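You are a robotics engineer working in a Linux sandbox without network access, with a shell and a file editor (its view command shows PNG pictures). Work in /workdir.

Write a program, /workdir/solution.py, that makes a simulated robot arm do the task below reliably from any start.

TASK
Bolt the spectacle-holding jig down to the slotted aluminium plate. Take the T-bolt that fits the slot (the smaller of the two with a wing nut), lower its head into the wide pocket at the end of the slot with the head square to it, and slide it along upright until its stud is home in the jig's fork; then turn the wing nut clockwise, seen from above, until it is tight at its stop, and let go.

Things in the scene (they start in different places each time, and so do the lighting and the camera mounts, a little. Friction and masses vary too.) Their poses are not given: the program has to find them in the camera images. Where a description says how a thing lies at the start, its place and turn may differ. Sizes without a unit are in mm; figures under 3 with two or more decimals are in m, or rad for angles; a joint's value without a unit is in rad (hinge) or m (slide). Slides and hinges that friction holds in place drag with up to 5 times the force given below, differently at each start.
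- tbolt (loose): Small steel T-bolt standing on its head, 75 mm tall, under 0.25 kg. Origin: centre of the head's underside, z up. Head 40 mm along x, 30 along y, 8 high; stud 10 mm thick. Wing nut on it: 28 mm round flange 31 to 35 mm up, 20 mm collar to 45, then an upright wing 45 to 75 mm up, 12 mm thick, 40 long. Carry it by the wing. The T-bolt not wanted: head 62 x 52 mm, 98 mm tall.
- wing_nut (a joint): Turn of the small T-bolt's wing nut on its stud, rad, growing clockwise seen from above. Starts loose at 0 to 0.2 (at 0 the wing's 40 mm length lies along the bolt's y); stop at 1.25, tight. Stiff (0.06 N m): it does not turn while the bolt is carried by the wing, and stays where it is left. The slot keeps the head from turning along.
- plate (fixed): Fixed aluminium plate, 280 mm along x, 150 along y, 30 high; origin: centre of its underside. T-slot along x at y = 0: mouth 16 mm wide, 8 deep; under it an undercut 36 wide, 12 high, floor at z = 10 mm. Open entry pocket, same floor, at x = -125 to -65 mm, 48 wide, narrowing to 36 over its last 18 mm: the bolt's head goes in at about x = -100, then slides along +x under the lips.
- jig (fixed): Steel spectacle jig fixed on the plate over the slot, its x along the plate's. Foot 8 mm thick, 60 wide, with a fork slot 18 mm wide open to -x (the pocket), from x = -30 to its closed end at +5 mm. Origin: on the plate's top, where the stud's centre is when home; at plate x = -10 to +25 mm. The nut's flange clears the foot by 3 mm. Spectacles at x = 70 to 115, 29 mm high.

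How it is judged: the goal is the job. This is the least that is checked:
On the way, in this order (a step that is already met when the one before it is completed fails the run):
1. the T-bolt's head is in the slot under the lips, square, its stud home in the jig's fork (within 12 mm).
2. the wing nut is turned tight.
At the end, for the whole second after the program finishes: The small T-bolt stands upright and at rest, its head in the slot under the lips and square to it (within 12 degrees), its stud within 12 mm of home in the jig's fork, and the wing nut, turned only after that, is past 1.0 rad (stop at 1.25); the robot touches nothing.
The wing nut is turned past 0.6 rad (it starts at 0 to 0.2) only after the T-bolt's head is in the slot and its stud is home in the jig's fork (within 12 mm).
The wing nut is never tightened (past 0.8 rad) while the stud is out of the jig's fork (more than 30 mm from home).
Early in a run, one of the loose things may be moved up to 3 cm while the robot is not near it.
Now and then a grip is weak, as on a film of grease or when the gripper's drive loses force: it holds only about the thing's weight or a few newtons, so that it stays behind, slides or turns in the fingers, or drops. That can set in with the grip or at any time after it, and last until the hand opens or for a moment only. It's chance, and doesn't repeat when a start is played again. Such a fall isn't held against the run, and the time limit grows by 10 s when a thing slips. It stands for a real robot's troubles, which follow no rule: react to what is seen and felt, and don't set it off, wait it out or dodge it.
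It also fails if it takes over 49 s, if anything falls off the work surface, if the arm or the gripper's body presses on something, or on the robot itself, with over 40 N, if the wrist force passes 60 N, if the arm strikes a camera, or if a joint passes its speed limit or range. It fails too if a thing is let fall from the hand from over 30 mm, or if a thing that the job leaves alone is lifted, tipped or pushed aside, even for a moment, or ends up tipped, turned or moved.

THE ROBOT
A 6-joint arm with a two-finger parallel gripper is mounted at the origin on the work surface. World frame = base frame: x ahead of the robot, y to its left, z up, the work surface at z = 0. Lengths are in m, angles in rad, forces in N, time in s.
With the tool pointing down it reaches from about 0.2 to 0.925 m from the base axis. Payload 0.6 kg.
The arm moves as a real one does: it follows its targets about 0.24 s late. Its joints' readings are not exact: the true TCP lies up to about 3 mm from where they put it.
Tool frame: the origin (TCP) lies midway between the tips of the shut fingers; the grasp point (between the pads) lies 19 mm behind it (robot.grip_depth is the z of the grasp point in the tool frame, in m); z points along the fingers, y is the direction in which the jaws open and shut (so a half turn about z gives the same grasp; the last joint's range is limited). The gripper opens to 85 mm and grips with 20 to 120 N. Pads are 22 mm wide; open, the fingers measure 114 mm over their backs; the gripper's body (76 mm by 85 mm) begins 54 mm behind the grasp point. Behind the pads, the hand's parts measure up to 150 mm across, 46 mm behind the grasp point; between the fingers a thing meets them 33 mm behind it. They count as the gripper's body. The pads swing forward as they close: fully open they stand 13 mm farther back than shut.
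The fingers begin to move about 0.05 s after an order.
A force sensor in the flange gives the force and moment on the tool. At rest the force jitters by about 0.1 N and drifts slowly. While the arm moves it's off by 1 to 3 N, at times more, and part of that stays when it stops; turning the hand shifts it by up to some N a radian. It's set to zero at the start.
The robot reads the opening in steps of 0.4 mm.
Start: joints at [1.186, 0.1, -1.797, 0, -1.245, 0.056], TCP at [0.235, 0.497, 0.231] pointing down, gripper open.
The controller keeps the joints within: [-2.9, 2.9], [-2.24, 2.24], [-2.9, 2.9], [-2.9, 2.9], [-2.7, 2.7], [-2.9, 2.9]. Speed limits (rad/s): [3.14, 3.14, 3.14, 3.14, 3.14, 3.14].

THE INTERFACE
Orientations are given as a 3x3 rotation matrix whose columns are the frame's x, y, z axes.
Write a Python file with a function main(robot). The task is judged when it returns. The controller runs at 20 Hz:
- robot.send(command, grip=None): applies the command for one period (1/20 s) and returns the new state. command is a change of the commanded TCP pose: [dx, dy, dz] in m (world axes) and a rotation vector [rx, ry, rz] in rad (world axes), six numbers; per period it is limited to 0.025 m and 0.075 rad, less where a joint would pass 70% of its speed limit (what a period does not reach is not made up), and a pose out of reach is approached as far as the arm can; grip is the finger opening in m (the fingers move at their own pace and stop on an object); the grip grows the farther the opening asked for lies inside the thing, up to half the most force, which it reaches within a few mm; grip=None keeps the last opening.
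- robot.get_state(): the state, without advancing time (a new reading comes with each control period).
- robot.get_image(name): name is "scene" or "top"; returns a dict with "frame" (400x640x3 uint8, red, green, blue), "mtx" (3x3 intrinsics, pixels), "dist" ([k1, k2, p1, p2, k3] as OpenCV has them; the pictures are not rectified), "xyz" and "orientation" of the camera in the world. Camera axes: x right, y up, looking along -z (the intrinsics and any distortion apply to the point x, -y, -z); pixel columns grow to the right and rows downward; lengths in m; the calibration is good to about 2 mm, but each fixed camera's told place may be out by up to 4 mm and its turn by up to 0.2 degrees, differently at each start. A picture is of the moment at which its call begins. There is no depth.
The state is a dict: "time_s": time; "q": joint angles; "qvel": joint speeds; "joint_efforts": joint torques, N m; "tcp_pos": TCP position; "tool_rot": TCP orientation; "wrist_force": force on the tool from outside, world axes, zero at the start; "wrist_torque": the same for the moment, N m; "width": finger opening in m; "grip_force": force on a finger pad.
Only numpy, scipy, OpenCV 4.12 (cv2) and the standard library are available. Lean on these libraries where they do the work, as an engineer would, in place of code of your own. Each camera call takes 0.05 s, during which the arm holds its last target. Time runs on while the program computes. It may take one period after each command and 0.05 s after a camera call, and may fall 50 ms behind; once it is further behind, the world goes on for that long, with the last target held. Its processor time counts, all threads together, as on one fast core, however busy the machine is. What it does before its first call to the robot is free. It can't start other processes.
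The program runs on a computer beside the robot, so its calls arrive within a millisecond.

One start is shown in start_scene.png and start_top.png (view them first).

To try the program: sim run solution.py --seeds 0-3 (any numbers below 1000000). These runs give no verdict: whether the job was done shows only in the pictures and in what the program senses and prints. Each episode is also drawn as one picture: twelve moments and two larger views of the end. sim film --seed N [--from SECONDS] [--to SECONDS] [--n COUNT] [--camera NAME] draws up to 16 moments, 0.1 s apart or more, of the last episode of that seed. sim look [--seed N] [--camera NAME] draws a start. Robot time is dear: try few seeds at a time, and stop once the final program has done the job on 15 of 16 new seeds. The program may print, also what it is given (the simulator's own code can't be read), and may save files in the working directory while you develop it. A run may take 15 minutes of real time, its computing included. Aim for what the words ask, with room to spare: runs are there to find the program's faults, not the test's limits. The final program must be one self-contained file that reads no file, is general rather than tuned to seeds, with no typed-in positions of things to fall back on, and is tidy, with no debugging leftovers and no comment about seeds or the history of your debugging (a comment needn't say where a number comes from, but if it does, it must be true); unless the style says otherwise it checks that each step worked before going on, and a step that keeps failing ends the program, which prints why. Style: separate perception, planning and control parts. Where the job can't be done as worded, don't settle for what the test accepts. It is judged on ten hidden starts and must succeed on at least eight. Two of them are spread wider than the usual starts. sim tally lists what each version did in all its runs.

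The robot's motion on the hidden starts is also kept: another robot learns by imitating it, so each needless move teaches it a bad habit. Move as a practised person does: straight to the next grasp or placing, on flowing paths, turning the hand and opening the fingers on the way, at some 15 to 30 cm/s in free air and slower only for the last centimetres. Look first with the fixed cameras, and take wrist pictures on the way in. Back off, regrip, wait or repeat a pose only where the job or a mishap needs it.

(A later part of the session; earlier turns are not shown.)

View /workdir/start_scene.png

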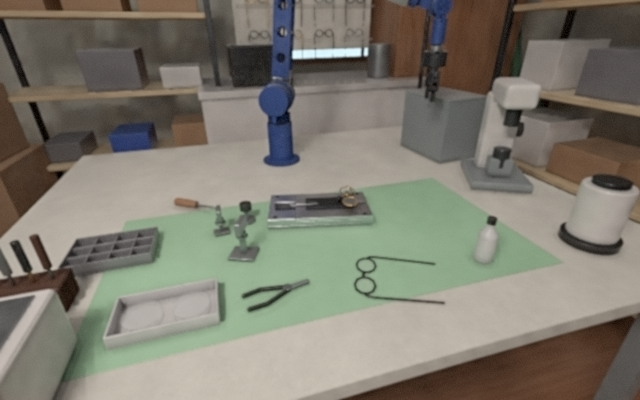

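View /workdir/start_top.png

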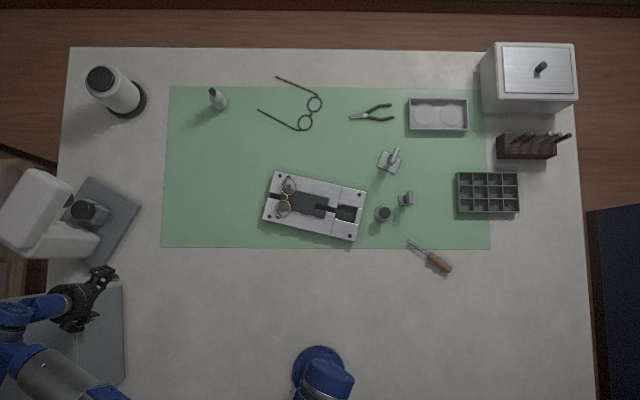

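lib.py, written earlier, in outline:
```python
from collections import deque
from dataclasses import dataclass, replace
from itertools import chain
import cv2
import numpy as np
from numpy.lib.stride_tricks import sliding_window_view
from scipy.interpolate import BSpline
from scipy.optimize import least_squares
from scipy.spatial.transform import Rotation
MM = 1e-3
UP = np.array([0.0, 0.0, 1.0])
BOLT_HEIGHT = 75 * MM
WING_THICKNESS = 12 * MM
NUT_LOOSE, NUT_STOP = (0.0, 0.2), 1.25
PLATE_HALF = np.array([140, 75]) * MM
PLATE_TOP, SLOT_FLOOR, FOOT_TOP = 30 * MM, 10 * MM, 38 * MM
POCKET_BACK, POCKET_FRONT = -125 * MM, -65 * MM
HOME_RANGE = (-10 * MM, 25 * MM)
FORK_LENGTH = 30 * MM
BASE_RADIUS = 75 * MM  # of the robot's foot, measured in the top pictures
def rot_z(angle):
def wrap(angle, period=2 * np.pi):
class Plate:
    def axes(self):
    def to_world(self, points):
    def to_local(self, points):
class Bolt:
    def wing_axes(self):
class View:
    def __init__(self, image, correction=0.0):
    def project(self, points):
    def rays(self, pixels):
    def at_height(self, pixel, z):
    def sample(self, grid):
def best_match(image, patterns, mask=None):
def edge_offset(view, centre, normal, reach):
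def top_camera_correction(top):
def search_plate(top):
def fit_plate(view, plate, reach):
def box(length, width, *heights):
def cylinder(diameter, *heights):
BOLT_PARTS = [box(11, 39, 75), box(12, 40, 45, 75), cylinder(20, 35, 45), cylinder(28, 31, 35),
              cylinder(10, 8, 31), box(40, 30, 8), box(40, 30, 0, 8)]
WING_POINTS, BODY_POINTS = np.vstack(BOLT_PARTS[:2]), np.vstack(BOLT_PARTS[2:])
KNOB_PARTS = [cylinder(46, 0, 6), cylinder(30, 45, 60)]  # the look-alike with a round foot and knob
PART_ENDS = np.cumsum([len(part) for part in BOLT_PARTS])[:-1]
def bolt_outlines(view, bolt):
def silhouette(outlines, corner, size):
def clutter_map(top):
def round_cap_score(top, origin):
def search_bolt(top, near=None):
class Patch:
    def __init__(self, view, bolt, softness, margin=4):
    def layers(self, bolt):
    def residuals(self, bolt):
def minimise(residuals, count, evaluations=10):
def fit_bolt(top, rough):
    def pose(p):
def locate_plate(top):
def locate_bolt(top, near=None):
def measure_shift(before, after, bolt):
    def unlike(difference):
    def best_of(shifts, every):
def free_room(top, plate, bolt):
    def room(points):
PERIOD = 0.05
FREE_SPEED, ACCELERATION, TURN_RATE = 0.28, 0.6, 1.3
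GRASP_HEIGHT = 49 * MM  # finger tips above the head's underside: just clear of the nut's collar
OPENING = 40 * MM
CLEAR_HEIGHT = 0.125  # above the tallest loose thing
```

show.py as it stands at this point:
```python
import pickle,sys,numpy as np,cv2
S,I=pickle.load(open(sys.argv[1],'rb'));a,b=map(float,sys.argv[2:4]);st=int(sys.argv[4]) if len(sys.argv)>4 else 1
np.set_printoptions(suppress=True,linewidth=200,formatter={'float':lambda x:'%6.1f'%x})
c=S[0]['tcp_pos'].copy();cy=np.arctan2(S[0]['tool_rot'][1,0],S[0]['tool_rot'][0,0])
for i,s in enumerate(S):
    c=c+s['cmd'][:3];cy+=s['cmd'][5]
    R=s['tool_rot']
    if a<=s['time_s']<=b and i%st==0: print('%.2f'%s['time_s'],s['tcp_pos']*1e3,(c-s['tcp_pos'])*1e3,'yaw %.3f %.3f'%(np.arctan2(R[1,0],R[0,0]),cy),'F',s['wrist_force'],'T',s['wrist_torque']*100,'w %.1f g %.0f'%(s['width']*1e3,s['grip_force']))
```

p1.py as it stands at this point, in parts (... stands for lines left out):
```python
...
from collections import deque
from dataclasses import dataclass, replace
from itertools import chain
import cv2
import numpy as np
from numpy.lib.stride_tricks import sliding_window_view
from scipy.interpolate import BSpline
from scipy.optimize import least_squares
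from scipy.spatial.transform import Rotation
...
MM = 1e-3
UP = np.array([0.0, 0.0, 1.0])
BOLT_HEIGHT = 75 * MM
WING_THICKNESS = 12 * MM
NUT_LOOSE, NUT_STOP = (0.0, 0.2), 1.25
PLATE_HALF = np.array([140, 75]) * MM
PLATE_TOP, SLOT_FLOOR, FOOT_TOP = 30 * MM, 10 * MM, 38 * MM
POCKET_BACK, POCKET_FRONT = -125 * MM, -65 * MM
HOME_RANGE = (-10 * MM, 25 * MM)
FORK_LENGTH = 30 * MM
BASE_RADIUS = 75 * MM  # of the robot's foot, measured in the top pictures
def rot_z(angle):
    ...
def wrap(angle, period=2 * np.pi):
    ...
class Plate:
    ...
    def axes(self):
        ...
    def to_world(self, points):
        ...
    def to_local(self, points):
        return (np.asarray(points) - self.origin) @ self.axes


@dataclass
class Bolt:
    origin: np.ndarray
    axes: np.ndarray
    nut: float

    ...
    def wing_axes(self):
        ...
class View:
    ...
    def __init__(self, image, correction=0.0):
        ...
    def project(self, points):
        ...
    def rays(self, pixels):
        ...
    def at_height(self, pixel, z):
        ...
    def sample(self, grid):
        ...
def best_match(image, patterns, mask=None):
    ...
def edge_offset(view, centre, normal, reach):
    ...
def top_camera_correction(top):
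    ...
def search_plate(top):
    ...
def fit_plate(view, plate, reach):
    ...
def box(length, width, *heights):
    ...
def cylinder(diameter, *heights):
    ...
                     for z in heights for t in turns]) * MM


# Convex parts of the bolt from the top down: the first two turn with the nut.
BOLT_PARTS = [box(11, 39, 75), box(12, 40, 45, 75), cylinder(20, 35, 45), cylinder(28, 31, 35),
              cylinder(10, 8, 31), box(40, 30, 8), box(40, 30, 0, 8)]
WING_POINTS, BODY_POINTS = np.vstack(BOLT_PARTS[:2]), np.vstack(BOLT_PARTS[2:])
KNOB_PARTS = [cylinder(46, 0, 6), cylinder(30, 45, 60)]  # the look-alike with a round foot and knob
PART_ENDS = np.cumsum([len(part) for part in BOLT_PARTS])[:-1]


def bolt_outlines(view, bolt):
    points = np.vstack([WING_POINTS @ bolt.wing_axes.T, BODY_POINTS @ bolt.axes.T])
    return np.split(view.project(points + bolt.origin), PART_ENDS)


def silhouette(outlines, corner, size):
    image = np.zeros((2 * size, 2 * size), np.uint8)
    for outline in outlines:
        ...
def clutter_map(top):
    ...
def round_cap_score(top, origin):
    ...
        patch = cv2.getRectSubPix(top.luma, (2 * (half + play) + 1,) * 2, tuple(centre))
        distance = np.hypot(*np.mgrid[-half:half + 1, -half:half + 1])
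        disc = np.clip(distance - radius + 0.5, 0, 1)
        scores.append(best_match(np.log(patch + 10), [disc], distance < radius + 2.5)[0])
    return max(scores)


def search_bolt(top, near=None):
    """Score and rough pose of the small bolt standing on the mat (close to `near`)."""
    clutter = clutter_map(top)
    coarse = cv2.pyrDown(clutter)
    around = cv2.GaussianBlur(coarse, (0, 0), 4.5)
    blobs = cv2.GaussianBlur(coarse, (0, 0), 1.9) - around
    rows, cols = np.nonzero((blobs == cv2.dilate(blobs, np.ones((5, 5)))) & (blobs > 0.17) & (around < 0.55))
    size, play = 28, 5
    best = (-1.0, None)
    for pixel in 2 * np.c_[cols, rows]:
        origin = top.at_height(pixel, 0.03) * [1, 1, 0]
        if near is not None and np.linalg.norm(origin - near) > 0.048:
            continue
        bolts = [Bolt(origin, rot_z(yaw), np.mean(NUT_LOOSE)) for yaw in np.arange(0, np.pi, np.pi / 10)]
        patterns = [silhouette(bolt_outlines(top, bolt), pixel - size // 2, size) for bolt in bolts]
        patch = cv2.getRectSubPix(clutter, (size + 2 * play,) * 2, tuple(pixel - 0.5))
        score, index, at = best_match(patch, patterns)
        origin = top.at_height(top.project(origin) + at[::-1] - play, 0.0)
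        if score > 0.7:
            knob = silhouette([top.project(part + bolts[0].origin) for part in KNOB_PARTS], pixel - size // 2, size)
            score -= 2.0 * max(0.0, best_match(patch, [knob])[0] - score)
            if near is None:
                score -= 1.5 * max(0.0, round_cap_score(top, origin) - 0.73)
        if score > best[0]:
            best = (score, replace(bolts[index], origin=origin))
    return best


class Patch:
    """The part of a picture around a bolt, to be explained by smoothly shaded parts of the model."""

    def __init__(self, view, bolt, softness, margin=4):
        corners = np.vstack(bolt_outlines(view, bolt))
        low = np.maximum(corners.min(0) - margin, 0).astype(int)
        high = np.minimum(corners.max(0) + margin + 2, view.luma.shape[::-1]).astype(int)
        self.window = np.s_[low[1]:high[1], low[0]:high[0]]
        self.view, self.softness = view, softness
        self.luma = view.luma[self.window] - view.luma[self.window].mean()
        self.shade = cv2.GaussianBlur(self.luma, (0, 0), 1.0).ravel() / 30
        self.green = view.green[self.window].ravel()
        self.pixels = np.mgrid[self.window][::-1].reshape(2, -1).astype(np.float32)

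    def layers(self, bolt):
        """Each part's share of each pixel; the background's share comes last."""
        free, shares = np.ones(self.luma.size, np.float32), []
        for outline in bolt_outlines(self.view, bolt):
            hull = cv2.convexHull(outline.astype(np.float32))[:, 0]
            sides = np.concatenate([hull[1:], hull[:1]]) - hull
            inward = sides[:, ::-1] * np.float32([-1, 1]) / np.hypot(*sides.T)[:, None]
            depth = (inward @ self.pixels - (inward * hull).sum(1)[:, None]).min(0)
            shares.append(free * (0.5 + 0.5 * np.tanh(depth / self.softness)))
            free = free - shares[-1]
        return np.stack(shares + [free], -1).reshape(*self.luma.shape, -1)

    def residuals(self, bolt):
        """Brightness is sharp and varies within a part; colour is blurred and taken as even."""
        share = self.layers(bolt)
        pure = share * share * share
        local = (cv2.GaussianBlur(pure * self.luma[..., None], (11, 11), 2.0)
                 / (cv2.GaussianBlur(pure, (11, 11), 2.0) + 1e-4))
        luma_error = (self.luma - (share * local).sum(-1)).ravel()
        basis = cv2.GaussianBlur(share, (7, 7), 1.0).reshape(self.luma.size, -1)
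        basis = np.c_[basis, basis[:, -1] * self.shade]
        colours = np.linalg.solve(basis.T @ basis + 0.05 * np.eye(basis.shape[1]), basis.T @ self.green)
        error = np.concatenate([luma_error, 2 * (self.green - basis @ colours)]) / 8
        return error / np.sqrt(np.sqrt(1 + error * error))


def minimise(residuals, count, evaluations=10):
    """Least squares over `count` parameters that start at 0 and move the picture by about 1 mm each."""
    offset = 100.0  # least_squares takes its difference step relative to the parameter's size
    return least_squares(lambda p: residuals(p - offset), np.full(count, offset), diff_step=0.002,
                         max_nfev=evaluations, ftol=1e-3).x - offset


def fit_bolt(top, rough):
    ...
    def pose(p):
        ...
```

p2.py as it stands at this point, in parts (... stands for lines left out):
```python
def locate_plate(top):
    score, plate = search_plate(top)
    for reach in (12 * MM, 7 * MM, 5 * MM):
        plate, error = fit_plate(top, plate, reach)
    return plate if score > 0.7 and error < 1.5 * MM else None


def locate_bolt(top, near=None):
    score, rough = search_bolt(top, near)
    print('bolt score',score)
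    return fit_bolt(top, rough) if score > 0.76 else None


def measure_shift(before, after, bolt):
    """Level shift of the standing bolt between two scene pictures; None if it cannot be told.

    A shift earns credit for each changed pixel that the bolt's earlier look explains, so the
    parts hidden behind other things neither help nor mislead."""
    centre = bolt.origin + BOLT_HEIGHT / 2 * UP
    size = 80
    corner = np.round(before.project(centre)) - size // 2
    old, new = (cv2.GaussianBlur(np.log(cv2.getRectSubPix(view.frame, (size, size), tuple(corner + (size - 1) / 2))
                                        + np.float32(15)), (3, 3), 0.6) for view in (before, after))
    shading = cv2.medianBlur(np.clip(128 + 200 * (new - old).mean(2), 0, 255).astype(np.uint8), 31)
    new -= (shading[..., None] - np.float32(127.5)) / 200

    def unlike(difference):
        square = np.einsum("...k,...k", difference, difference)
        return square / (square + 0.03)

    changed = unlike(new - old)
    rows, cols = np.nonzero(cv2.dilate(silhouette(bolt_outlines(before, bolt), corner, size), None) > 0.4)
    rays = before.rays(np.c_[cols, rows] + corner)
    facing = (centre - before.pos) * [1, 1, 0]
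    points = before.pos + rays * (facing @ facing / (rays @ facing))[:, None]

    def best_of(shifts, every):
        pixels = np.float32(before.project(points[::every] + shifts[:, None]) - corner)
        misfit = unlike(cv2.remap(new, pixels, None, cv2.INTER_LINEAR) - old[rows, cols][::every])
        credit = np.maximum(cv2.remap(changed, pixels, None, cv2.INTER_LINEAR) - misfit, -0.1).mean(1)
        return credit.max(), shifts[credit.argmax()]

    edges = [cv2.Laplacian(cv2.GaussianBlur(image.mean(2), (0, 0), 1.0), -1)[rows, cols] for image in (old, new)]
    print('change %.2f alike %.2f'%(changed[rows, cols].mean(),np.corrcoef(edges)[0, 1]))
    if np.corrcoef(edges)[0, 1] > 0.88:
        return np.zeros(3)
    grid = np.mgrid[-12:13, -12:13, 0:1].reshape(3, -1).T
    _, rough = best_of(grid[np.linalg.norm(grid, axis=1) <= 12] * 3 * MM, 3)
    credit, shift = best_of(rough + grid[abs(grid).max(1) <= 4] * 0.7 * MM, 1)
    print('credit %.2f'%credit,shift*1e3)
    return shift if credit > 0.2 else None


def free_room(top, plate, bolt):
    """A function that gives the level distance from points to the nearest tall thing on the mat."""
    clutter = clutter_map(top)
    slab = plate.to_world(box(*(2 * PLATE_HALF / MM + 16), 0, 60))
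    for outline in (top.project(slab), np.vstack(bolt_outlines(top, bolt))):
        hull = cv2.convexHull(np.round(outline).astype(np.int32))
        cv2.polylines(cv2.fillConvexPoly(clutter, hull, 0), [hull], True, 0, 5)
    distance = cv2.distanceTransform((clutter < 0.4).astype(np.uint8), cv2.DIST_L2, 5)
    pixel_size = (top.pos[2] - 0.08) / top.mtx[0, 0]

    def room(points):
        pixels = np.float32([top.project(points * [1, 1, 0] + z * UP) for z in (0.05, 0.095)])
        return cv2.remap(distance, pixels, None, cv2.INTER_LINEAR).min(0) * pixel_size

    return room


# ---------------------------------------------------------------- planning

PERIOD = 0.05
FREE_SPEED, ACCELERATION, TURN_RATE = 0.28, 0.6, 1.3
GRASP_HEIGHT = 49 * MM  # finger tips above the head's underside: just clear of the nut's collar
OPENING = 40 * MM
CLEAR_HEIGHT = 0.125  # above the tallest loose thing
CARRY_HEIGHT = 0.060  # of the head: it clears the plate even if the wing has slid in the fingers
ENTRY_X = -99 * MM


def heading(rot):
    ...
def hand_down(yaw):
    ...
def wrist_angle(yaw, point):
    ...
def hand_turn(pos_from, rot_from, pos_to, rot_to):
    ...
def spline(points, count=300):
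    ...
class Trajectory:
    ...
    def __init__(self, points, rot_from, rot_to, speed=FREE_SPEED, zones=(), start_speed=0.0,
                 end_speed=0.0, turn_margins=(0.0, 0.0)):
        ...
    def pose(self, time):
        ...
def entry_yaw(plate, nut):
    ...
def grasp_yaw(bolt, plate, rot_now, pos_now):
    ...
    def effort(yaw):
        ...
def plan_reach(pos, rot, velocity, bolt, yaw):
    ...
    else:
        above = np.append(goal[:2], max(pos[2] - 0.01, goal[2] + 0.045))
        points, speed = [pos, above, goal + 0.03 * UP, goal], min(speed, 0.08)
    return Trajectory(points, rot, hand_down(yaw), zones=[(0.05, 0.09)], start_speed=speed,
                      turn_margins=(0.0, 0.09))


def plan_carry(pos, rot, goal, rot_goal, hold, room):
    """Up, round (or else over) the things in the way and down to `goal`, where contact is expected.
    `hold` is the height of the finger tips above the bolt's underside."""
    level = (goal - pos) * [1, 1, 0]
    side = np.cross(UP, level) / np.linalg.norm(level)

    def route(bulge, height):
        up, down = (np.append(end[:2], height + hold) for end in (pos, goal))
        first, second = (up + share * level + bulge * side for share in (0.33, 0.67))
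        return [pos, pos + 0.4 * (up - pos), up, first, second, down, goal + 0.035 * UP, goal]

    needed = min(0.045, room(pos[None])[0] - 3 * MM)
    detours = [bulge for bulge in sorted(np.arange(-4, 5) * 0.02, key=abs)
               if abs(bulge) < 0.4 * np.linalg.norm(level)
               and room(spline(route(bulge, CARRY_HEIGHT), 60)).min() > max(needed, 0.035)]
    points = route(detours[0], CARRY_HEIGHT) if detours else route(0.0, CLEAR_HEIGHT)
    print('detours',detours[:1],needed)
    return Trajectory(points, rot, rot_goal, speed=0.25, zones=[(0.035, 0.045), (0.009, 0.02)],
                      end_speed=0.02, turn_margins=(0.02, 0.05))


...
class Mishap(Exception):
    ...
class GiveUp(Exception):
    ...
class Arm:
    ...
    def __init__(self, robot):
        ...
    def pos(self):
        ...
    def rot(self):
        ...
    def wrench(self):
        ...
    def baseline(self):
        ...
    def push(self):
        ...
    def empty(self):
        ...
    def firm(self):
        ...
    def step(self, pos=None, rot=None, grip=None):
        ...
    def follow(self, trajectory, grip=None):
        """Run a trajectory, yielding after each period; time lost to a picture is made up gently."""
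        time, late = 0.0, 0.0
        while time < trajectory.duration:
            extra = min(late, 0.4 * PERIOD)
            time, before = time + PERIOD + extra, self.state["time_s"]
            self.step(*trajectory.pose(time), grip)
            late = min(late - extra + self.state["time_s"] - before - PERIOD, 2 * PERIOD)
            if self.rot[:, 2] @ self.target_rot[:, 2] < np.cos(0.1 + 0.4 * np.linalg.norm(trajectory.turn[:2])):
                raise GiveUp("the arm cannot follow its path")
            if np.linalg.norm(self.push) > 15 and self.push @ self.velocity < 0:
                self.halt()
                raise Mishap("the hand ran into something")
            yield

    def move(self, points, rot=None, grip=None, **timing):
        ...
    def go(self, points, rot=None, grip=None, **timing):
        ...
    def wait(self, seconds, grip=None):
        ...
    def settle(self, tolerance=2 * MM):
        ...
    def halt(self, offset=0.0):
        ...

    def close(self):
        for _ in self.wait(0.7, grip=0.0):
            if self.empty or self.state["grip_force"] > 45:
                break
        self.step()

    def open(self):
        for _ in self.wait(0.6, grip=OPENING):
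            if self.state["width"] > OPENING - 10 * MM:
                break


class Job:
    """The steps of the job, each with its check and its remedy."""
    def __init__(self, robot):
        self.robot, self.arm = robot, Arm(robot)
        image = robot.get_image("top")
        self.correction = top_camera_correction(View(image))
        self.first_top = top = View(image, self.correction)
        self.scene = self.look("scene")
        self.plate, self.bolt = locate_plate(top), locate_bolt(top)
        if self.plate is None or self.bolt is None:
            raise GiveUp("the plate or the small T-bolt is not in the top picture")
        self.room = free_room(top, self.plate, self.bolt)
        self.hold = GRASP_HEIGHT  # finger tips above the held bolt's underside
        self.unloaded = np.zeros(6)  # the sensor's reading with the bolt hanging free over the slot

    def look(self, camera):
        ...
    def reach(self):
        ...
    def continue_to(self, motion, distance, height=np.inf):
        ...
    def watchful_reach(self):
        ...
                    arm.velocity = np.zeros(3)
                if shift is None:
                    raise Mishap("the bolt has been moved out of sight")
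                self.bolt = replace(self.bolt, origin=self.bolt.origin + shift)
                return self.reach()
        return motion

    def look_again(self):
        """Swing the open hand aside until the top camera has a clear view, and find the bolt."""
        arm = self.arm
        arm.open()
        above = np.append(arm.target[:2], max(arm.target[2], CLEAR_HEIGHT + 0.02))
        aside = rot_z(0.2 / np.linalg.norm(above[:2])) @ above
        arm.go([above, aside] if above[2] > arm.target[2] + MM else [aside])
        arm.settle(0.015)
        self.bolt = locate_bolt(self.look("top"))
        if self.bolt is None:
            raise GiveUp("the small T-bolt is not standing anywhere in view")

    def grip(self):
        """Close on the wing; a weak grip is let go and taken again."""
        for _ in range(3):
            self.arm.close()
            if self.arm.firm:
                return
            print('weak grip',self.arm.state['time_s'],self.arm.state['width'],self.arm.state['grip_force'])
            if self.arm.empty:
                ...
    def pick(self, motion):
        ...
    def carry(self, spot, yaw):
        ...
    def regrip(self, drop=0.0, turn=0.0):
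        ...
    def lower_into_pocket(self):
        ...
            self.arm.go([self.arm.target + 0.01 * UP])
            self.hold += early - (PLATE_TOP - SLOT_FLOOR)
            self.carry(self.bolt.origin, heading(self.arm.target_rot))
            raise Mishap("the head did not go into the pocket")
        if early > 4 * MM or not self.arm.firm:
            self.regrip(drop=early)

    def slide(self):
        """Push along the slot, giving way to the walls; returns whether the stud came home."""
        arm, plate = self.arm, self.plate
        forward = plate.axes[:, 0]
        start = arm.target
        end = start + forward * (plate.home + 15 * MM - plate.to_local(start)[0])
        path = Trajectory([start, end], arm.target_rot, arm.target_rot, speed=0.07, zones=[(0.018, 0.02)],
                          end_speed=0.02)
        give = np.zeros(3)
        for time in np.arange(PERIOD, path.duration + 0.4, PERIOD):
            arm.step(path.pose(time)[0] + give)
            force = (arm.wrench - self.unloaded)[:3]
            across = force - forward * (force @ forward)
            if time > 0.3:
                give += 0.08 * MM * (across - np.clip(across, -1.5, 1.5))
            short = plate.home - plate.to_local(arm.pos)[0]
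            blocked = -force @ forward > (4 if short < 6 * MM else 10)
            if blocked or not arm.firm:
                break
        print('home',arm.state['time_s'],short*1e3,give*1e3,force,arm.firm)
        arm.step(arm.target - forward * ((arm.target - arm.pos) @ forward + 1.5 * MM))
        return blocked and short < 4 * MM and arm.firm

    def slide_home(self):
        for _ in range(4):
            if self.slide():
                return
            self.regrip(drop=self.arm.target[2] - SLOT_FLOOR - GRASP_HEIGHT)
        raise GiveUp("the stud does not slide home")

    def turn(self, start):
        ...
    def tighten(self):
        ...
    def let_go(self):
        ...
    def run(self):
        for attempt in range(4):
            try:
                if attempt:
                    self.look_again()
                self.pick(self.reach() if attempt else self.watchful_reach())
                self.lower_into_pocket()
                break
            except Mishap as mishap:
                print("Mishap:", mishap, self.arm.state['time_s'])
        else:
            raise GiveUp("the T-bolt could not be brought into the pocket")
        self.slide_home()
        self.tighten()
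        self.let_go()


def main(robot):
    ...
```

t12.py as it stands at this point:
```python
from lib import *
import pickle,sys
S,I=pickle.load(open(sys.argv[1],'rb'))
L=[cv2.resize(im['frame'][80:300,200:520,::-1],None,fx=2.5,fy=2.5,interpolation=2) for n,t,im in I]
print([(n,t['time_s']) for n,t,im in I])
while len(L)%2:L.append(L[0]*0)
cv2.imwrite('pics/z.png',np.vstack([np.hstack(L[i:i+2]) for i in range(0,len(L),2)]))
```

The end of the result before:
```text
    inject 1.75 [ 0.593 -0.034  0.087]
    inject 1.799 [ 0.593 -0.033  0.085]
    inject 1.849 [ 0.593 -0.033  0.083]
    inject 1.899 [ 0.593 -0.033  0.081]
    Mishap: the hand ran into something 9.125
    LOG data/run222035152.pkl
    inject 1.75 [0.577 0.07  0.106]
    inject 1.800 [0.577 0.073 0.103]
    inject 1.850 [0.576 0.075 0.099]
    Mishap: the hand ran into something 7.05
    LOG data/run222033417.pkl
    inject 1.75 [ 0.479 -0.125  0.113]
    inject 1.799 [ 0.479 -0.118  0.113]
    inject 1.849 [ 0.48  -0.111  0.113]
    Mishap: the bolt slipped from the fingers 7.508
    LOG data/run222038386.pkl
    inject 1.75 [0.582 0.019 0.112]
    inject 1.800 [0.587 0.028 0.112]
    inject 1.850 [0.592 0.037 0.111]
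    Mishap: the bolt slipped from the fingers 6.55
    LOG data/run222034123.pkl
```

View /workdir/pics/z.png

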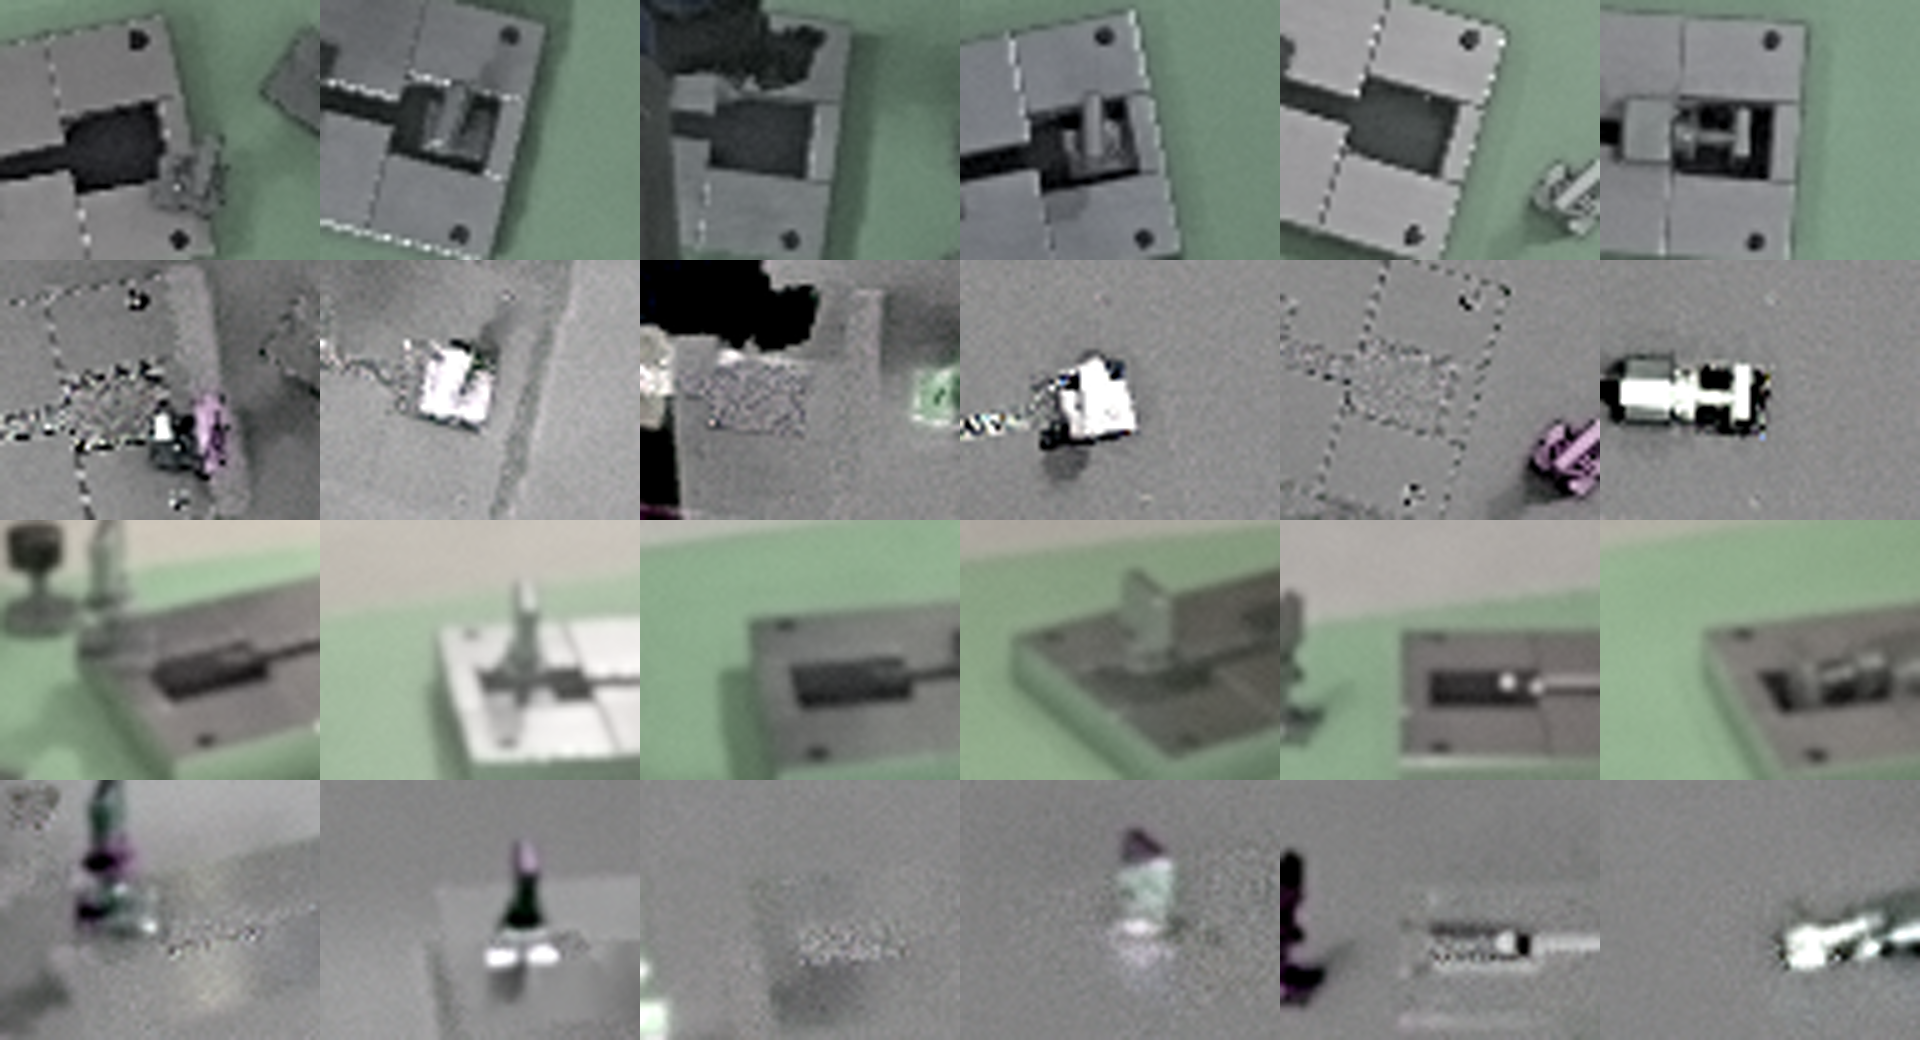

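```bash
cd /workdir; python3 - <<'E'
def sub(a,b,new):
    global s
    i=s.index(a); j=s.index(b,i) if b else len(s); s=s[:i]+new+s[j:]
def rep(a,b):
    global s
    assert a in s,a
    s=s.replace(a,b)
s=open('p1.py').read()
rep('''        return (np.asarray(points) - self.origin) @ self.axes
''','''        return (np.asarray(points) - self.origin) @ self.axes

    def support(self, point):
        """Height of what a bolt stands on at `point`: the pocket's floor, the plate or the table."""
        x, y, _ = self.to_local(point)
        if POCKET_BACK + 15 * MM < x < POCKET_FRONT - 10 * MM and abs(y) < 13 * MM:
            return SLOT_FLOOR
        return PLATE_TOP if np.all(np.abs([x, y]) < PLATE_HALF + 5 * MM) else 0.0
''')
rep('''KNOB_PARTS = [cylinder(46, 0, 6), cylinder(30, 45, 60)]  # the look-alike with a round foot and knob
''','')
rep('''

def bolt_outlines''','''# Rough shapes of the look-alikes: the bolt with a round foot and knob, and the large T-bolt.
KNOB_PARTS = [cylinder(46, 0, 6), cylinder(30, 45, 60)]
LARGE_PARTS = [box(62, 52, 0, 8), box(12, 52, 65, 98)]


def bolt_outlines''')
sub('def search_bolt','class Patch','''def paint_over(image, points, value):
    """Fill the convex outline of `points`, and two pixels round it."""
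    hull = cv2.convexHull(np.round(points).astype(np.int32))
    return cv2.polylines(cv2.fillConvexPoly(image, hull, value), [hull], True, value, 5)


def lighting_removed(after, before):
    """Log image `after` with its broad differences in shading from `before` taken out."""
    difference = np.clip(128 + 200 * (after - before).mean(2), 0, 255).astype(np.uint8)
    return after - (cv2.medianBlur(difference, 31)[..., None] - np.float32(127.5)) / 200


def log_image(frame):
    return cv2.GaussianBlur(np.log(frame + np.float32(15)), (3, 3), 0.6)


def unlike(difference):
    """0 for equal log colours, near 1 for clearly different ones."""
    square = np.einsum("...k,...k", difference, difference)
    return square / (square + 0.03)


def bolt_candidates(top, clutter, wanted, support):
    """For each blob of `clutter` at a `wanted` place, the best match of a standing bolt's outline:
    its score, its rough pose and by how much a look-alike's outline matches better."""
    coarse = cv2.pyrDown(clutter)
    around = cv2.GaussianBlur(coarse, (0, 0), 4.5)
    blobs = cv2.GaussianBlur(coarse, (0, 0), 1.9) - around
    rows, cols = np.nonzero((blobs == cv2.dilate(blobs, np.ones((5, 5)))) & (blobs > 0.17) & (around < 0.55))
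    size, play = 28, 5
    turns = [rot_z(yaw) for yaw in np.arange(0, np.pi, np.pi / 10)]
    for pixel in 2 * np.c_[cols, rows]:
        height = support(top.at_height(pixel, 0.045))
        origin = top.at_height(pixel, height + 0.03) - 0.03 * UP
        if not wanted(origin):
            continue
        corner = pixel - size // 2
        patch = cv2.getRectSubPix(clutter, (size + 2 * play,) * 2, tuple(pixel - 0.5))
        bolts = [Bolt(origin, turn, np.mean(NUT_LOOSE)) for turn in turns]
        score, index, at = best_match(patch, [silhouette(bolt_outlines(top, b), corner, size) for b in bolts])
        if score < 0.5:
            continue
        rivals = [KNOB_PARTS] + [[part @ turn.T for part in LARGE_PARTS] for turn in turns[::2]]
        rival_score = best_match(patch, [silhouette([top.project(part + origin) for part in parts], corner, size)
                                         for parts in rivals])[0]
        foot = top.project(origin) + at[::-1] - play
        origin = top.at_height(foot, support(top.at_height(foot, height)))
        yield score, replace(bolts[index], origin=origin), max(0.0, rival_score - score)


''')
rep('''to be explained by smoothly shaded parts of the model."""

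    def __init__(self, view, bolt, softness, margin=4):''','''to be explained by smoothly shaded parts of the model
    on a smooth background, or on the one that the view `empty` shows."""

    def __init__(self, view, bolt, empty=None, margin=4):''')
rep("self.view, self.softness = view, softness","self.view = view")
rep("depth / self.softness","depth / 0.6")
rep('''        self.pixels = np.mgrid''','''        self.known = np.zeros((*self.luma.shape, len(BOLT_PARTS) + 1), np.float32)
        if empty is not None:
            self.known[..., -1] = empty.luma[self.window] - empty.luma[self.window].mean()
            self.shade = empty.green[self.window].ravel() / 10
        self.pixels = np.mgrid''')
rep('''        local = (cv2.GaussianBlur(pure * self.luma[..., None], (11, 11), 2.0)
                 / (cv2''','''        local = self.known + (cv2.GaussianBlur(pure * (self.luma[..., None] - self.known), (11, 11), 2.0)
                              / (cv2''')
sub('def minimise',None,'''def fit_bolt(patch, rough):
    """Refine a standing bolt's place, its turn and the turn of its nut; also returns the misfit."""
    offset = 100.0  # least_squares takes its difference step relative to a parameter's size

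    def pose(p):
        dx, dy, turn, nut = p - offset
        return Bolt(rough.origin + [dx * MM, dy * MM, 0], rough.axes @ rot_z(0.05 * turn), rough.nut + 0.05 * nut)

    fit = least_squares(lambda p: np.append(patch.residuals(pose(p)), 0.7 * (p[3] - offset)),
                        np.full(4, offset), diff_step=0.002, max_nfev=10, ftol=1e-3)
    bolt = pose(fit.x)
    return fit.cost, replace(bolt, nut=np.clip(bolt.nut, *NUT_LOOSE))
''')
open('p1.py','w').write(s)

s=open('p2.py').read()
sub('def locate_bolt','def measure_shift','''def locate_bolt(top, near=None):
    """The small bolt standing on the mat, anywhere or close to `near`; None if there is none."""
    def wanted(origin):
        return near is None or np.linalg.norm(origin - near) < 0.048

    best, rough = 0.76, None
    for score, bolt, rival_lead in bolt_candidates(top, clutter_map(top), wanted, lambda _: 0.0):
        score -= 2.0 * rival_lead
        if near is None and score > best:
            score -= 1.5 * max(0.0, round_cap_score(top, bolt.origin) - 0.73)
        print('cand',round(float(score),2),round(float(rival_lead),2),bolt.origin.round(2)) if score>.68 else 0
        if score > best:
            best, rough = score, bolt
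    return fit_bolt(Patch(top, rough), rough)[1] if rough else None


def relocate_bolt(top, first_top, first_bolt, plate, near):
    """The bolt standing on the mat or the plate round about `near`, found as what is new since
    the first picture; None if nothing there looks like a standing bolt."""
    fixtures = paint_over(clutter_map(first_top), np.vstack(bolt_outlines(first_top, first_bolt)), 0)
    old = log_image(first_top.frame)
    changed = unlike(lighting_removed(log_image(top.frame), old) - old)
    on_plate = paint_over(np.zeros_like(changed), top.project(plate.slab(PLATE_TOP)), 1) > 0
    novelty = np.where(on_plate, cv2.blur(changed, (3, 3)), np.clip(clutter_map(top) - fixtures, 0, 1))
    found = bolt_candidates(top, novelty, lambda origin: np.linalg.norm((origin - near)[:2]) < 0.1, plate.support)
    score, rough, _ = max(found, key=lambda candidate: candidate[0], default=(0.0, None, 0.0))
    print('relocate',score,rough and rough.origin)
    if score < (0.7 if rough and rough.origin[2] > MM else 0.8):
        return None
    at_start = np.linalg.norm(rough.origin - first_bolt.origin) < 0.07
    patch = Patch(top, rough, None if at_start else first_top, margin=6)
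    fits = [fit_bolt(patch, replace(rough, axes=rough.axes @ rot_z(turn))) for turn in np.arange(4) * np.pi / 4]
    print([(round(c),round(heading(b.axes),2)) for c,b in fits])
    return min(fits, key=lambda fit: fit[0])[1]


''')
sub('    old, new = (cv2.G','    changed = unlike(new','''    old, new = (log_image(cv2.getRectSubPix(view.frame, (size, size), tuple(corner + (size - 1) / 2)))
                for view in (before, after))
    new = lighting_removed(new, old)
''')
sub('    clutter = clutter_map(top)\n    slab','    distance = cv2.dist','''    clutter = paint_over(clutter_map(top), top.project(plate.slab(2 * PLATE_TOP)), 0)
    paint_over(clutter, np.vstack(bolt_outlines(top, bolt)), 0)
''')
rep("OPENING = 40 * MM","OPENING, WIDE_OPENING = 30 * MM, 42 * MM")
sub('def plan_carry','    needed =','''def plan_set_down(points, rot, rot_goal):
    """A move whose last stretch goes down slowly enough to feel for a floor."""
    return Trajectory(points, rot, rot_goal, speed=0.25, zones=[(0.035, 0.045), (0.009, 0.02)],
                      end_speed=0.02, turn_margins=(0.02, 0.05))


def carry_route(pos, goal, hold, room):
    """Up, round (or else over) the things in the way and down to `goal`.
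    `hold` is the height of the finger tips above the bolt's underside."""
    level = (goal - pos) * [1, 1, 0]
    side = np.cross(UP, level) / (np.linalg.norm(level) + 1e-9)

    def route(bulge, height):
        up, down = (np.append(end[:2], max(height + hold, end[2])) for end in (pos, goal))
        first, second = (up + share * (down - up) + bulge * side for share in (0.33, 0.67))
        return [pos, pos + 0.4 * (up - pos), up, first, second, down, goal + 0.035 * UP, goal]

''')
sub('    points = route(detours','\n\n# ------','''    return route(detours[0], CARRY_HEIGHT) if detours else route(0.0, CLEAR_HEIGHT)
''')
rep("if abs(bulge) < 0.4","if abs(bulge) <= 0.4")
rep('''            if np.linalg.norm(self.push) > 15 and self.push @ self.velocity < 0:
                self.halt()
                raise Mishap("the hand ran into something")
            yield
''','''            yield
            if np.linalg.norm(self.push) > 15 and self.push @ self.velocity < 0:
                self.halt(-2 * MM * self.velocity / np.linalg.norm(self.velocity))
                raise Mishap("the hand ran into something")
''')
rep('''    def open(self):
        for _ in self.wait(0.6, grip=OPENING):
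            if self.state["width"] > OPENING - 10 * MM:''','''    def open(self, width=OPENING):
        for _ in self.wait(0.6, grip=width):
            if self.state["width"] > width - 6 * MM:''')
rep('''    @property
    def firm''','''    @property
    def holding(self):
        return not self.empty and self.state["width"] < OPENING - 8 * MM

    @property
    def firm''')
rep("        self.room = free_room","        self.first_bolt = self.bolt\n        self.room = free_room")
sub('    def look_again','    def grip','''    def look_again(self):
        """Swing the open hand aside until the top camera has a clear view, and find the bolt."""
        arm = self.arm
        last_seen = arm.pos
        arm.open()
        above = np.append(arm.target[:2], max(arm.target[2] + 0.01, CLEAR_HEIGHT + 0.025))
        aside = rot_z(0.21 / np.linalg.norm(above[:2])) @ np.append(last_seen[:2], above[2])
        arm.go([arm.target + 0.6 * (above - arm.target), above, aside])
        arm.settle(0.015)
        seen = relocate_bolt(self.look("top"), self.first_top, self.first_bolt, self.plate, last_seen)
        if seen is None:
            raise GiveUp("the small T-bolt has fallen over or is out of sight")
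        self.bolt = replace(seen, nut=self.bolt.nut, axes=seen.wing_axes @ rot_z(self.bolt.nut))

''')
sub('    def pick','    def slide(self)','''    def descend(self, motion):
        """Finish a move that brings the open fingers down round the wing."""
        for _ in motion:
            if self.arm.push[2] > 6:
                self.arm.halt(3 * MM * UP)
                raise Mishap("the fingers met something above the wing")
        self.arm.settle(3 * MM)

    def pick(self, motion):
        self.descend(motion)
        self.grip()
        self.hold = self.arm.pos[2] - self.bolt.origin[2]

    def set_down(self, spot, yaw, hop=False):
        """Carry the bolt to `spot` and feel for the floor; returns how much too early it touched."""
        arm = self.arm
        goal = spot + self.hold * UP
        beyond = goal - 6 * MM * UP
        route = ([arm.target, arm.target + 4 * MM * UP, goal + 4 * MM * UP, goal + 3 * MM * UP, beyond] if hop
                 else carry_route(arm.target, beyond, self.hold, self.room))
        for _ in chain(arm.follow(plan_set_down(route, arm.target_rot, hand_down(yaw))), arm.wait(0.3)):
            if arm.empty:
                raise Mishap("the bolt slipped from the fingers")
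            sinking = arm.target[2] < arm.pos[2] - 2 * MM
            if sinking and np.linalg.norm((arm.pos - goal)[:2]) < 0.01 and arm.push[2] > 3:
                break
        self.unloaded = arm.baseline
        early = arm.pos[2] - goal[2]
        print('floor',arm.state['time_s'],(arm.pos-goal)*1e3)
        arm.step(np.append(arm.target[:2], arm.pos[2] + 1.0 * MM))
        return early

    def put_back(self):
        self.set_down(self.bolt.origin, heading(self.arm.target_rot))

    def regrip(self, turn=0.0):
        """Let the bolt stand in the plate and take its wing afresh."""
        arm = self.arm
        print('regrip',arm.state['time_s'])
        arm.open(WIDE_OPENING)
        goal = np.append(arm.target[:2], SLOT_FLOOR + GRASP_HEIGHT)
        self.descend(arm.move([goal], rot_z(turn) @ arm.target_rot, speed=0.06))
        self.grip()
        self.hold = arm.pos[2] - SLOT_FLOOR

    def lower_into_pocket(self):
        plate = self.plate
        early = self.set_down(plate.to_world([ENTRY_X, 0, SLOT_FLOOR]), entry_yaw(plate, self.bolt.nut),
                              hop=plate.support(self.bolt.origin) == SLOT_FLOOR)
        if abs(early - (PLATE_TOP - SLOT_FLOOR)) < 2.5 * MM:
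            self.arm.halt(2 * MM * UP)
            raise Mishap("the head met the pocket's rim")
        if abs(early) > 3 * MM or not self.arm.firm:
            self.regrip()

''')
rep("self.regrip(drop=self.arm.target[2] - SLOT_FLOOR - GRASP_HEIGHT)","self.regrip()")
rep('''                if attempt:
                    self.look_again()
''','''                if attempt:
                    if self.arm.holding:
                        self.put_back()
                    self.look_again()
''')
open('p2.py','w').write(s)
s=open('p1.py').read()
rep('''    def support(''','''    def slab(self, height):
        """Corners of a box on the plate's footprint."""
        return self.to_world([[x * PLATE_HALF[0], y * PLATE_HALF[1], z]
                              for x in (-1, 1) for y in (-1, 1) for z in (0, height)])

    def support(''')
open('p1.py','w').write(s)
E
cat p1.py p2.py > lib.py; cat > t14.py <<'E'
from lib import *
import pickle,re,time,glob,lib
L=[]
for f in re.findall(r'data/\S+',open('o.txt').read()+open('o2.txt').read())+['data/run221472755.pkl','data/run221271740.pkl']:
    S,I=pickle.load(open(f,'rb'));T=[(t,im) for n,t,im in I if n=='top']
    if len(T)<3: continue
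    c=top_camera_correction(View(T[0][1]));A=View(T[0][1],c);pl=locate_plate(A);b0=locate_bolt(A)
    t,im=T[2];Z=View(im,c);near=rot_z(-.2/np.hypot(*t['tcp_pos'][:2]))@t['tcp_pos'];t0=time.time()
    b=relocate_bolt(Z,A,b0,pl,near);print(f,time.time()-t0)
    ce=Z.project(b.origin if b else near*[1,1,0]).round().astype(int)
    o=cv2.resize(im['frame'][ce[1]-25:ce[1]+20,ce[0]-22:ce[0]+23,::-1],None,fx=8,fy=8,interpolation=2)
    if b:
      for i,ol in enumerate(bolt_outlines(Z,b)):
        if i in(0,5): cv2.polylines(o,[cv2.convexHull(((ol-ce+[22,25]+.5)*8).astype(np.int32))],True,(0,0,255))
    L.append(o)
while len(L)%5:L.append(L[0]*0)
cv2.imwrite('pics/z.png',np.vstack([np.hstack(L[i:i+5]) for i in range(0,len(L),5)]))
E
python3 t14.py | sed 's/np.float64//g'; python3 show.py data/run222035152.pkl 6 9.3 3
```

View /workdir/pics/z.png

```text
cand 0.97 0.0 [ 0.56 -0.25  0.  ]
cand 0.77 0.06 [ 0.53 -0.32  0.  ]
relocate 0.97163033 [ 0.59290041 -0.24803061  0.        ]
[(200, (0.11)), (254, (0.53)), (308, (1.37)), (271, (2.79))]
data/run221742454.pkl 0.2510654926300049
cand 0.7 0.0 [0.77 0.35 0.  ]
cand 0.98 0.0 [ 0.56 -0.15  0.  ]
cand 0.84 0.04 [ 0.5  -0.22  0.  ]
relocate 0.978208 [ 0.56734174 -0.02419779  0.        ]
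[(132, (0.64)), (171, (1.53)), (174, (2.04)), (162, (-2.88))]
data/run221808804.pkl 0.22137165069580078
cand 0.79 0.0 [0.79 0.31 0.  ]
cand 0.97 0.0 [ 0.55 -0.32  0.  ]
cand 0.91 0.02 [ 0.4  -0.16  0.  ]
relocate 0.8618042 [ 0.51018322 -0.13248661  0.03      ]
[(296, (1.28)), (295, (1.33)), (372, (2.64)), (352, (-2.92))]
data/run221881259.pkl 0.24030399322509766
cand 0.72 0.0 [0.79 0.3  0.  ]
cand 0.98 0.0 [ 0.42 -0.14  0.  ]
relocate 0.793136 [0.52316981 0.08360645 0.01      ]
[(210, (1.4)), (339, (2.04)), (286, (2.82)), (308, (-2.6))]
data/run221921901.pkl 0.2017815113067627
cand 0.96 0.0 [ 0.59 -0.14  0.  ]
cand 0.89 0.02 [ 0.5  -0.15  0.  ]
relocate 0.95598274 [ 0.58669547 -0.17024388  0.        ]
[(100, (1.39)), (162, (2.21)), (157, (-2.92)), (100, (-1.78))]
data/run222035152.pkl 0.24326848983764648
cand 0.98 0.0 [ 0.58 -0.13  0.  ]
relocate 0.76228726 [0.57406438 0.07680264 0.01      ]
[(196, (1.8)), (322, (2.24)), (335, (-3.08)), (323, (-2.44))]
data/run222033417.pkl 0.22447681427001953
cand 0.69 0.0 [0.79 0.32 0.  ]
cand 0.69 0.05 [ 0.56 -0.18  0.  ]
cand 0.86 0.0 [ 0.5  -0.28  0.  ]
cand 0.85 0.0 [ 0.5  -0.28  0.  ]
relocate 0.9804125 [ 0.47638913 -0.10711737  0.        ]
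[(316, (0.98)), (386, (1.67)), (400, (2.72)), (361, (-2.71))]
data/run222038386.pkl 0.24108028411865234
cand 0.95 0.0 [ 0.48 -0.17  0.  ]
relocate 0.7410751 [0.60393425 0.12471175 0.03      ]
[(292, (1.25)), (294, (1.76)), (317, (2.57)), (321, (-3.05))]
data/run222034123.pkl 0.26259732246398926
cand 0.95 0.0 [ 0.6  -0.33  0.  ]
cand 0.85 0.04 [ 0.58 -0.23  0.  ]
relocate 0.9528218 [ 0.61931394 -0.33962174  0.        ]
[(138, (2.44)), (191, (2.99)), (240, (-2.16)), (159, (-0.88))]
data/run221472755.pkl 0.26023340225219727
cand 0.71 0.0 [0.79 0.3  0.  ]
cand 0.7 0.03 [ 0.49 -0.14  0.  ]
cand 0.96 0.0 [ 0.47 -0.23  0.  ]
relocate 0.9771447 [ 0.46142483 -0.20236986  0.        ]
[(277, (1.58)), (379, (2.4)), (396, (-3.07)), (338, (-1.96))]
data/run221271740.pkl 0.21433401107788086
6.12 [ 592.8  -35.1   96.1] [  -0.3    2.1  -13.6] yaw -0.324 -0.324 F [   2.2    2.4   -1.9] T [   2.7    1.0   -7.5] w 10.7 g 60
6.28 [ 592.6  -33.6   87.5] [  -0.1    0.7  -11.7] yaw -0.325 -0.324 F [   2.6    2.4   -1.1] T [   1.4    1.3   -7.9] w 10.7 g 60
6.42 [ 593.2  -33.1   80.9] [  -0.7    0.2  -11.9] yaw -0.325 -0.324 F [   2.0    5.2    2.8] T [  70.3    7.5   -6.7] w 19.9 g 2
6.58 [ 592.8  -32.8   76.6] [  -0.2   -0.1    8.3] yaw -0.325 -0.324 F [   2.9    1.7    0.3] T [   0.6   -0.4   -7.9] w 19.9 g 0
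6.72 [ 591.5  -32.6   81.0] [   1.1   -0.4   10.9] yaw -0.325 -0.324 F [   2.2    1.2   -2.8] T [   1.3    1.0   -7.9] w 9.6 g 61
6.88 [ 592.6  -32.4   88.6] [  -0.0   -0.6    6.3] yaw -0.324 -0.324 F [   2.2    2.1   -2.4] T [  -0.1   -2.2   -6.2] w 9.6 g 61
7.03 [ 592.5  -32.3   93.7] [   0.0   -0.7   12.3] yaw -0.324 -0.324 F [   3.0    1.4   -2.6] T [   0.0   -0.2   -8.3] w 9.6 g 61
7.17 [ 592.7  -32.5  101.9] [  -0.7  -12.3    8.6] yaw -0.324 -0.324 F [   2.2    2.3   -1.9] T [   2.5   -1.3   -6.9] w 9.6 g 61
7.33 [ 592.9  -39.4  108.5] [  -2.0  -32.0    2.5] yaw -0.322 -0.324 F [   2.5    2.7   -2.2] T [   6.6   -1.9   -8.9] w 9.6 g 61
7.47 [ 592.0  -59.5  111.0] [  -2.8  -48.7   -0.1] yaw -0.322 -0.324 F [   2.4    2.7   -1.0] T [   7.0    0.8   -8.9] w 9.6 g 61
7.62 [ 591.0  -90.5  112.5] [  -3.3  -53.0   -1.6] yaw -0.324 -0.324 F [   1.8    2.4   -1.6] T [   1.8   -0.6   -8.5] w 9.6 g 61
7.78 [ 589.6 -124.5  112.6] [  -2.9  -41.2   -6.3] yaw -0.325 -0.324 F [   3.6    2.1   -1.2] T [  -2.6    0.1   -9.8] w 9.6 g 61
7.92 [ 588.2 -151.4  109.7] [  -1.7  -19.0  -19.6] yaw -0.327 -0.324 F [   2.9    1.5   -1.5] T [  -7.6    1.4   -8.9] w 9.6 g 61
8.07 [ 587.9 -164.6   98.8] [  -1.4   -5.9  -20.6] yaw -0.326 -0.324 F [   2.1    1.4   -1.5] T [  -5.5    1.4   -7.6] w 9.6 g 61
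8.22 [ 587.0 -168.0   85.7] [  -0.5   -2.4  -14.2] yaw -0.324 -0.324 F [   2.5    1.9   -1.9] T [  -1.8    1.3   -9.0] w 9.6 g 61
8.38 [ 586.9 -168.8   76.8] [  -0.4   -1.6  -12.1] yaw -0.323 -0.324 F [   2.5    2.3   -1.8] T [   0.4    1.0   -7.8] w 9.6 g 61
8.53 [ 587.1 -169.2   69.7] [  -0.6   -1.2  -11.7] yaw -0.323 -0.324 F [   2.5    1.8   -1.7] T [  -0.6    0.6   -7.6] w 9.6 g 61
8.68 [ 589.2 -169.8   67.3] [  -2.1    0.5    0.2] yaw -0.323 -0.324 F [  -0.2    3.1   18.2] T [  10.4   66.9   -8.2] w 9.6 g 63
8.82 [ 589.2 -169.8   67.5] [  -2.0    0.5    0.0] yaw -0.324 -0.324 F [   2.5    1.2    3.5] T [ -24.0    3.9   -7.1] w 9.6 g 61
8.97 [ 588.1 -169.5   67.7] [  -0.9    0.3   -0.1] yaw -0.324 -0.324 F [   3.0    1.7    1.1] T [ -11.0   -9.9   -6.9] w 9.6 g 61
9.12 [ 587.2 -169.1   67.7] [  -0.1   -0.1   -0.2] yaw -0.325 -0.324 F [   2.9    1.5    0.5] T [ -10.7   -5.2   -7.0] w 9.6 g 61
9.28 [ 586.8 -168.8   67.7] [   0.3   -0.5   -0.2] yaw -0.324 -0.324 F [   2.6    1.8   -0.1] T [   0.1   -1.4   -7.5] w 23.2 g 0
```

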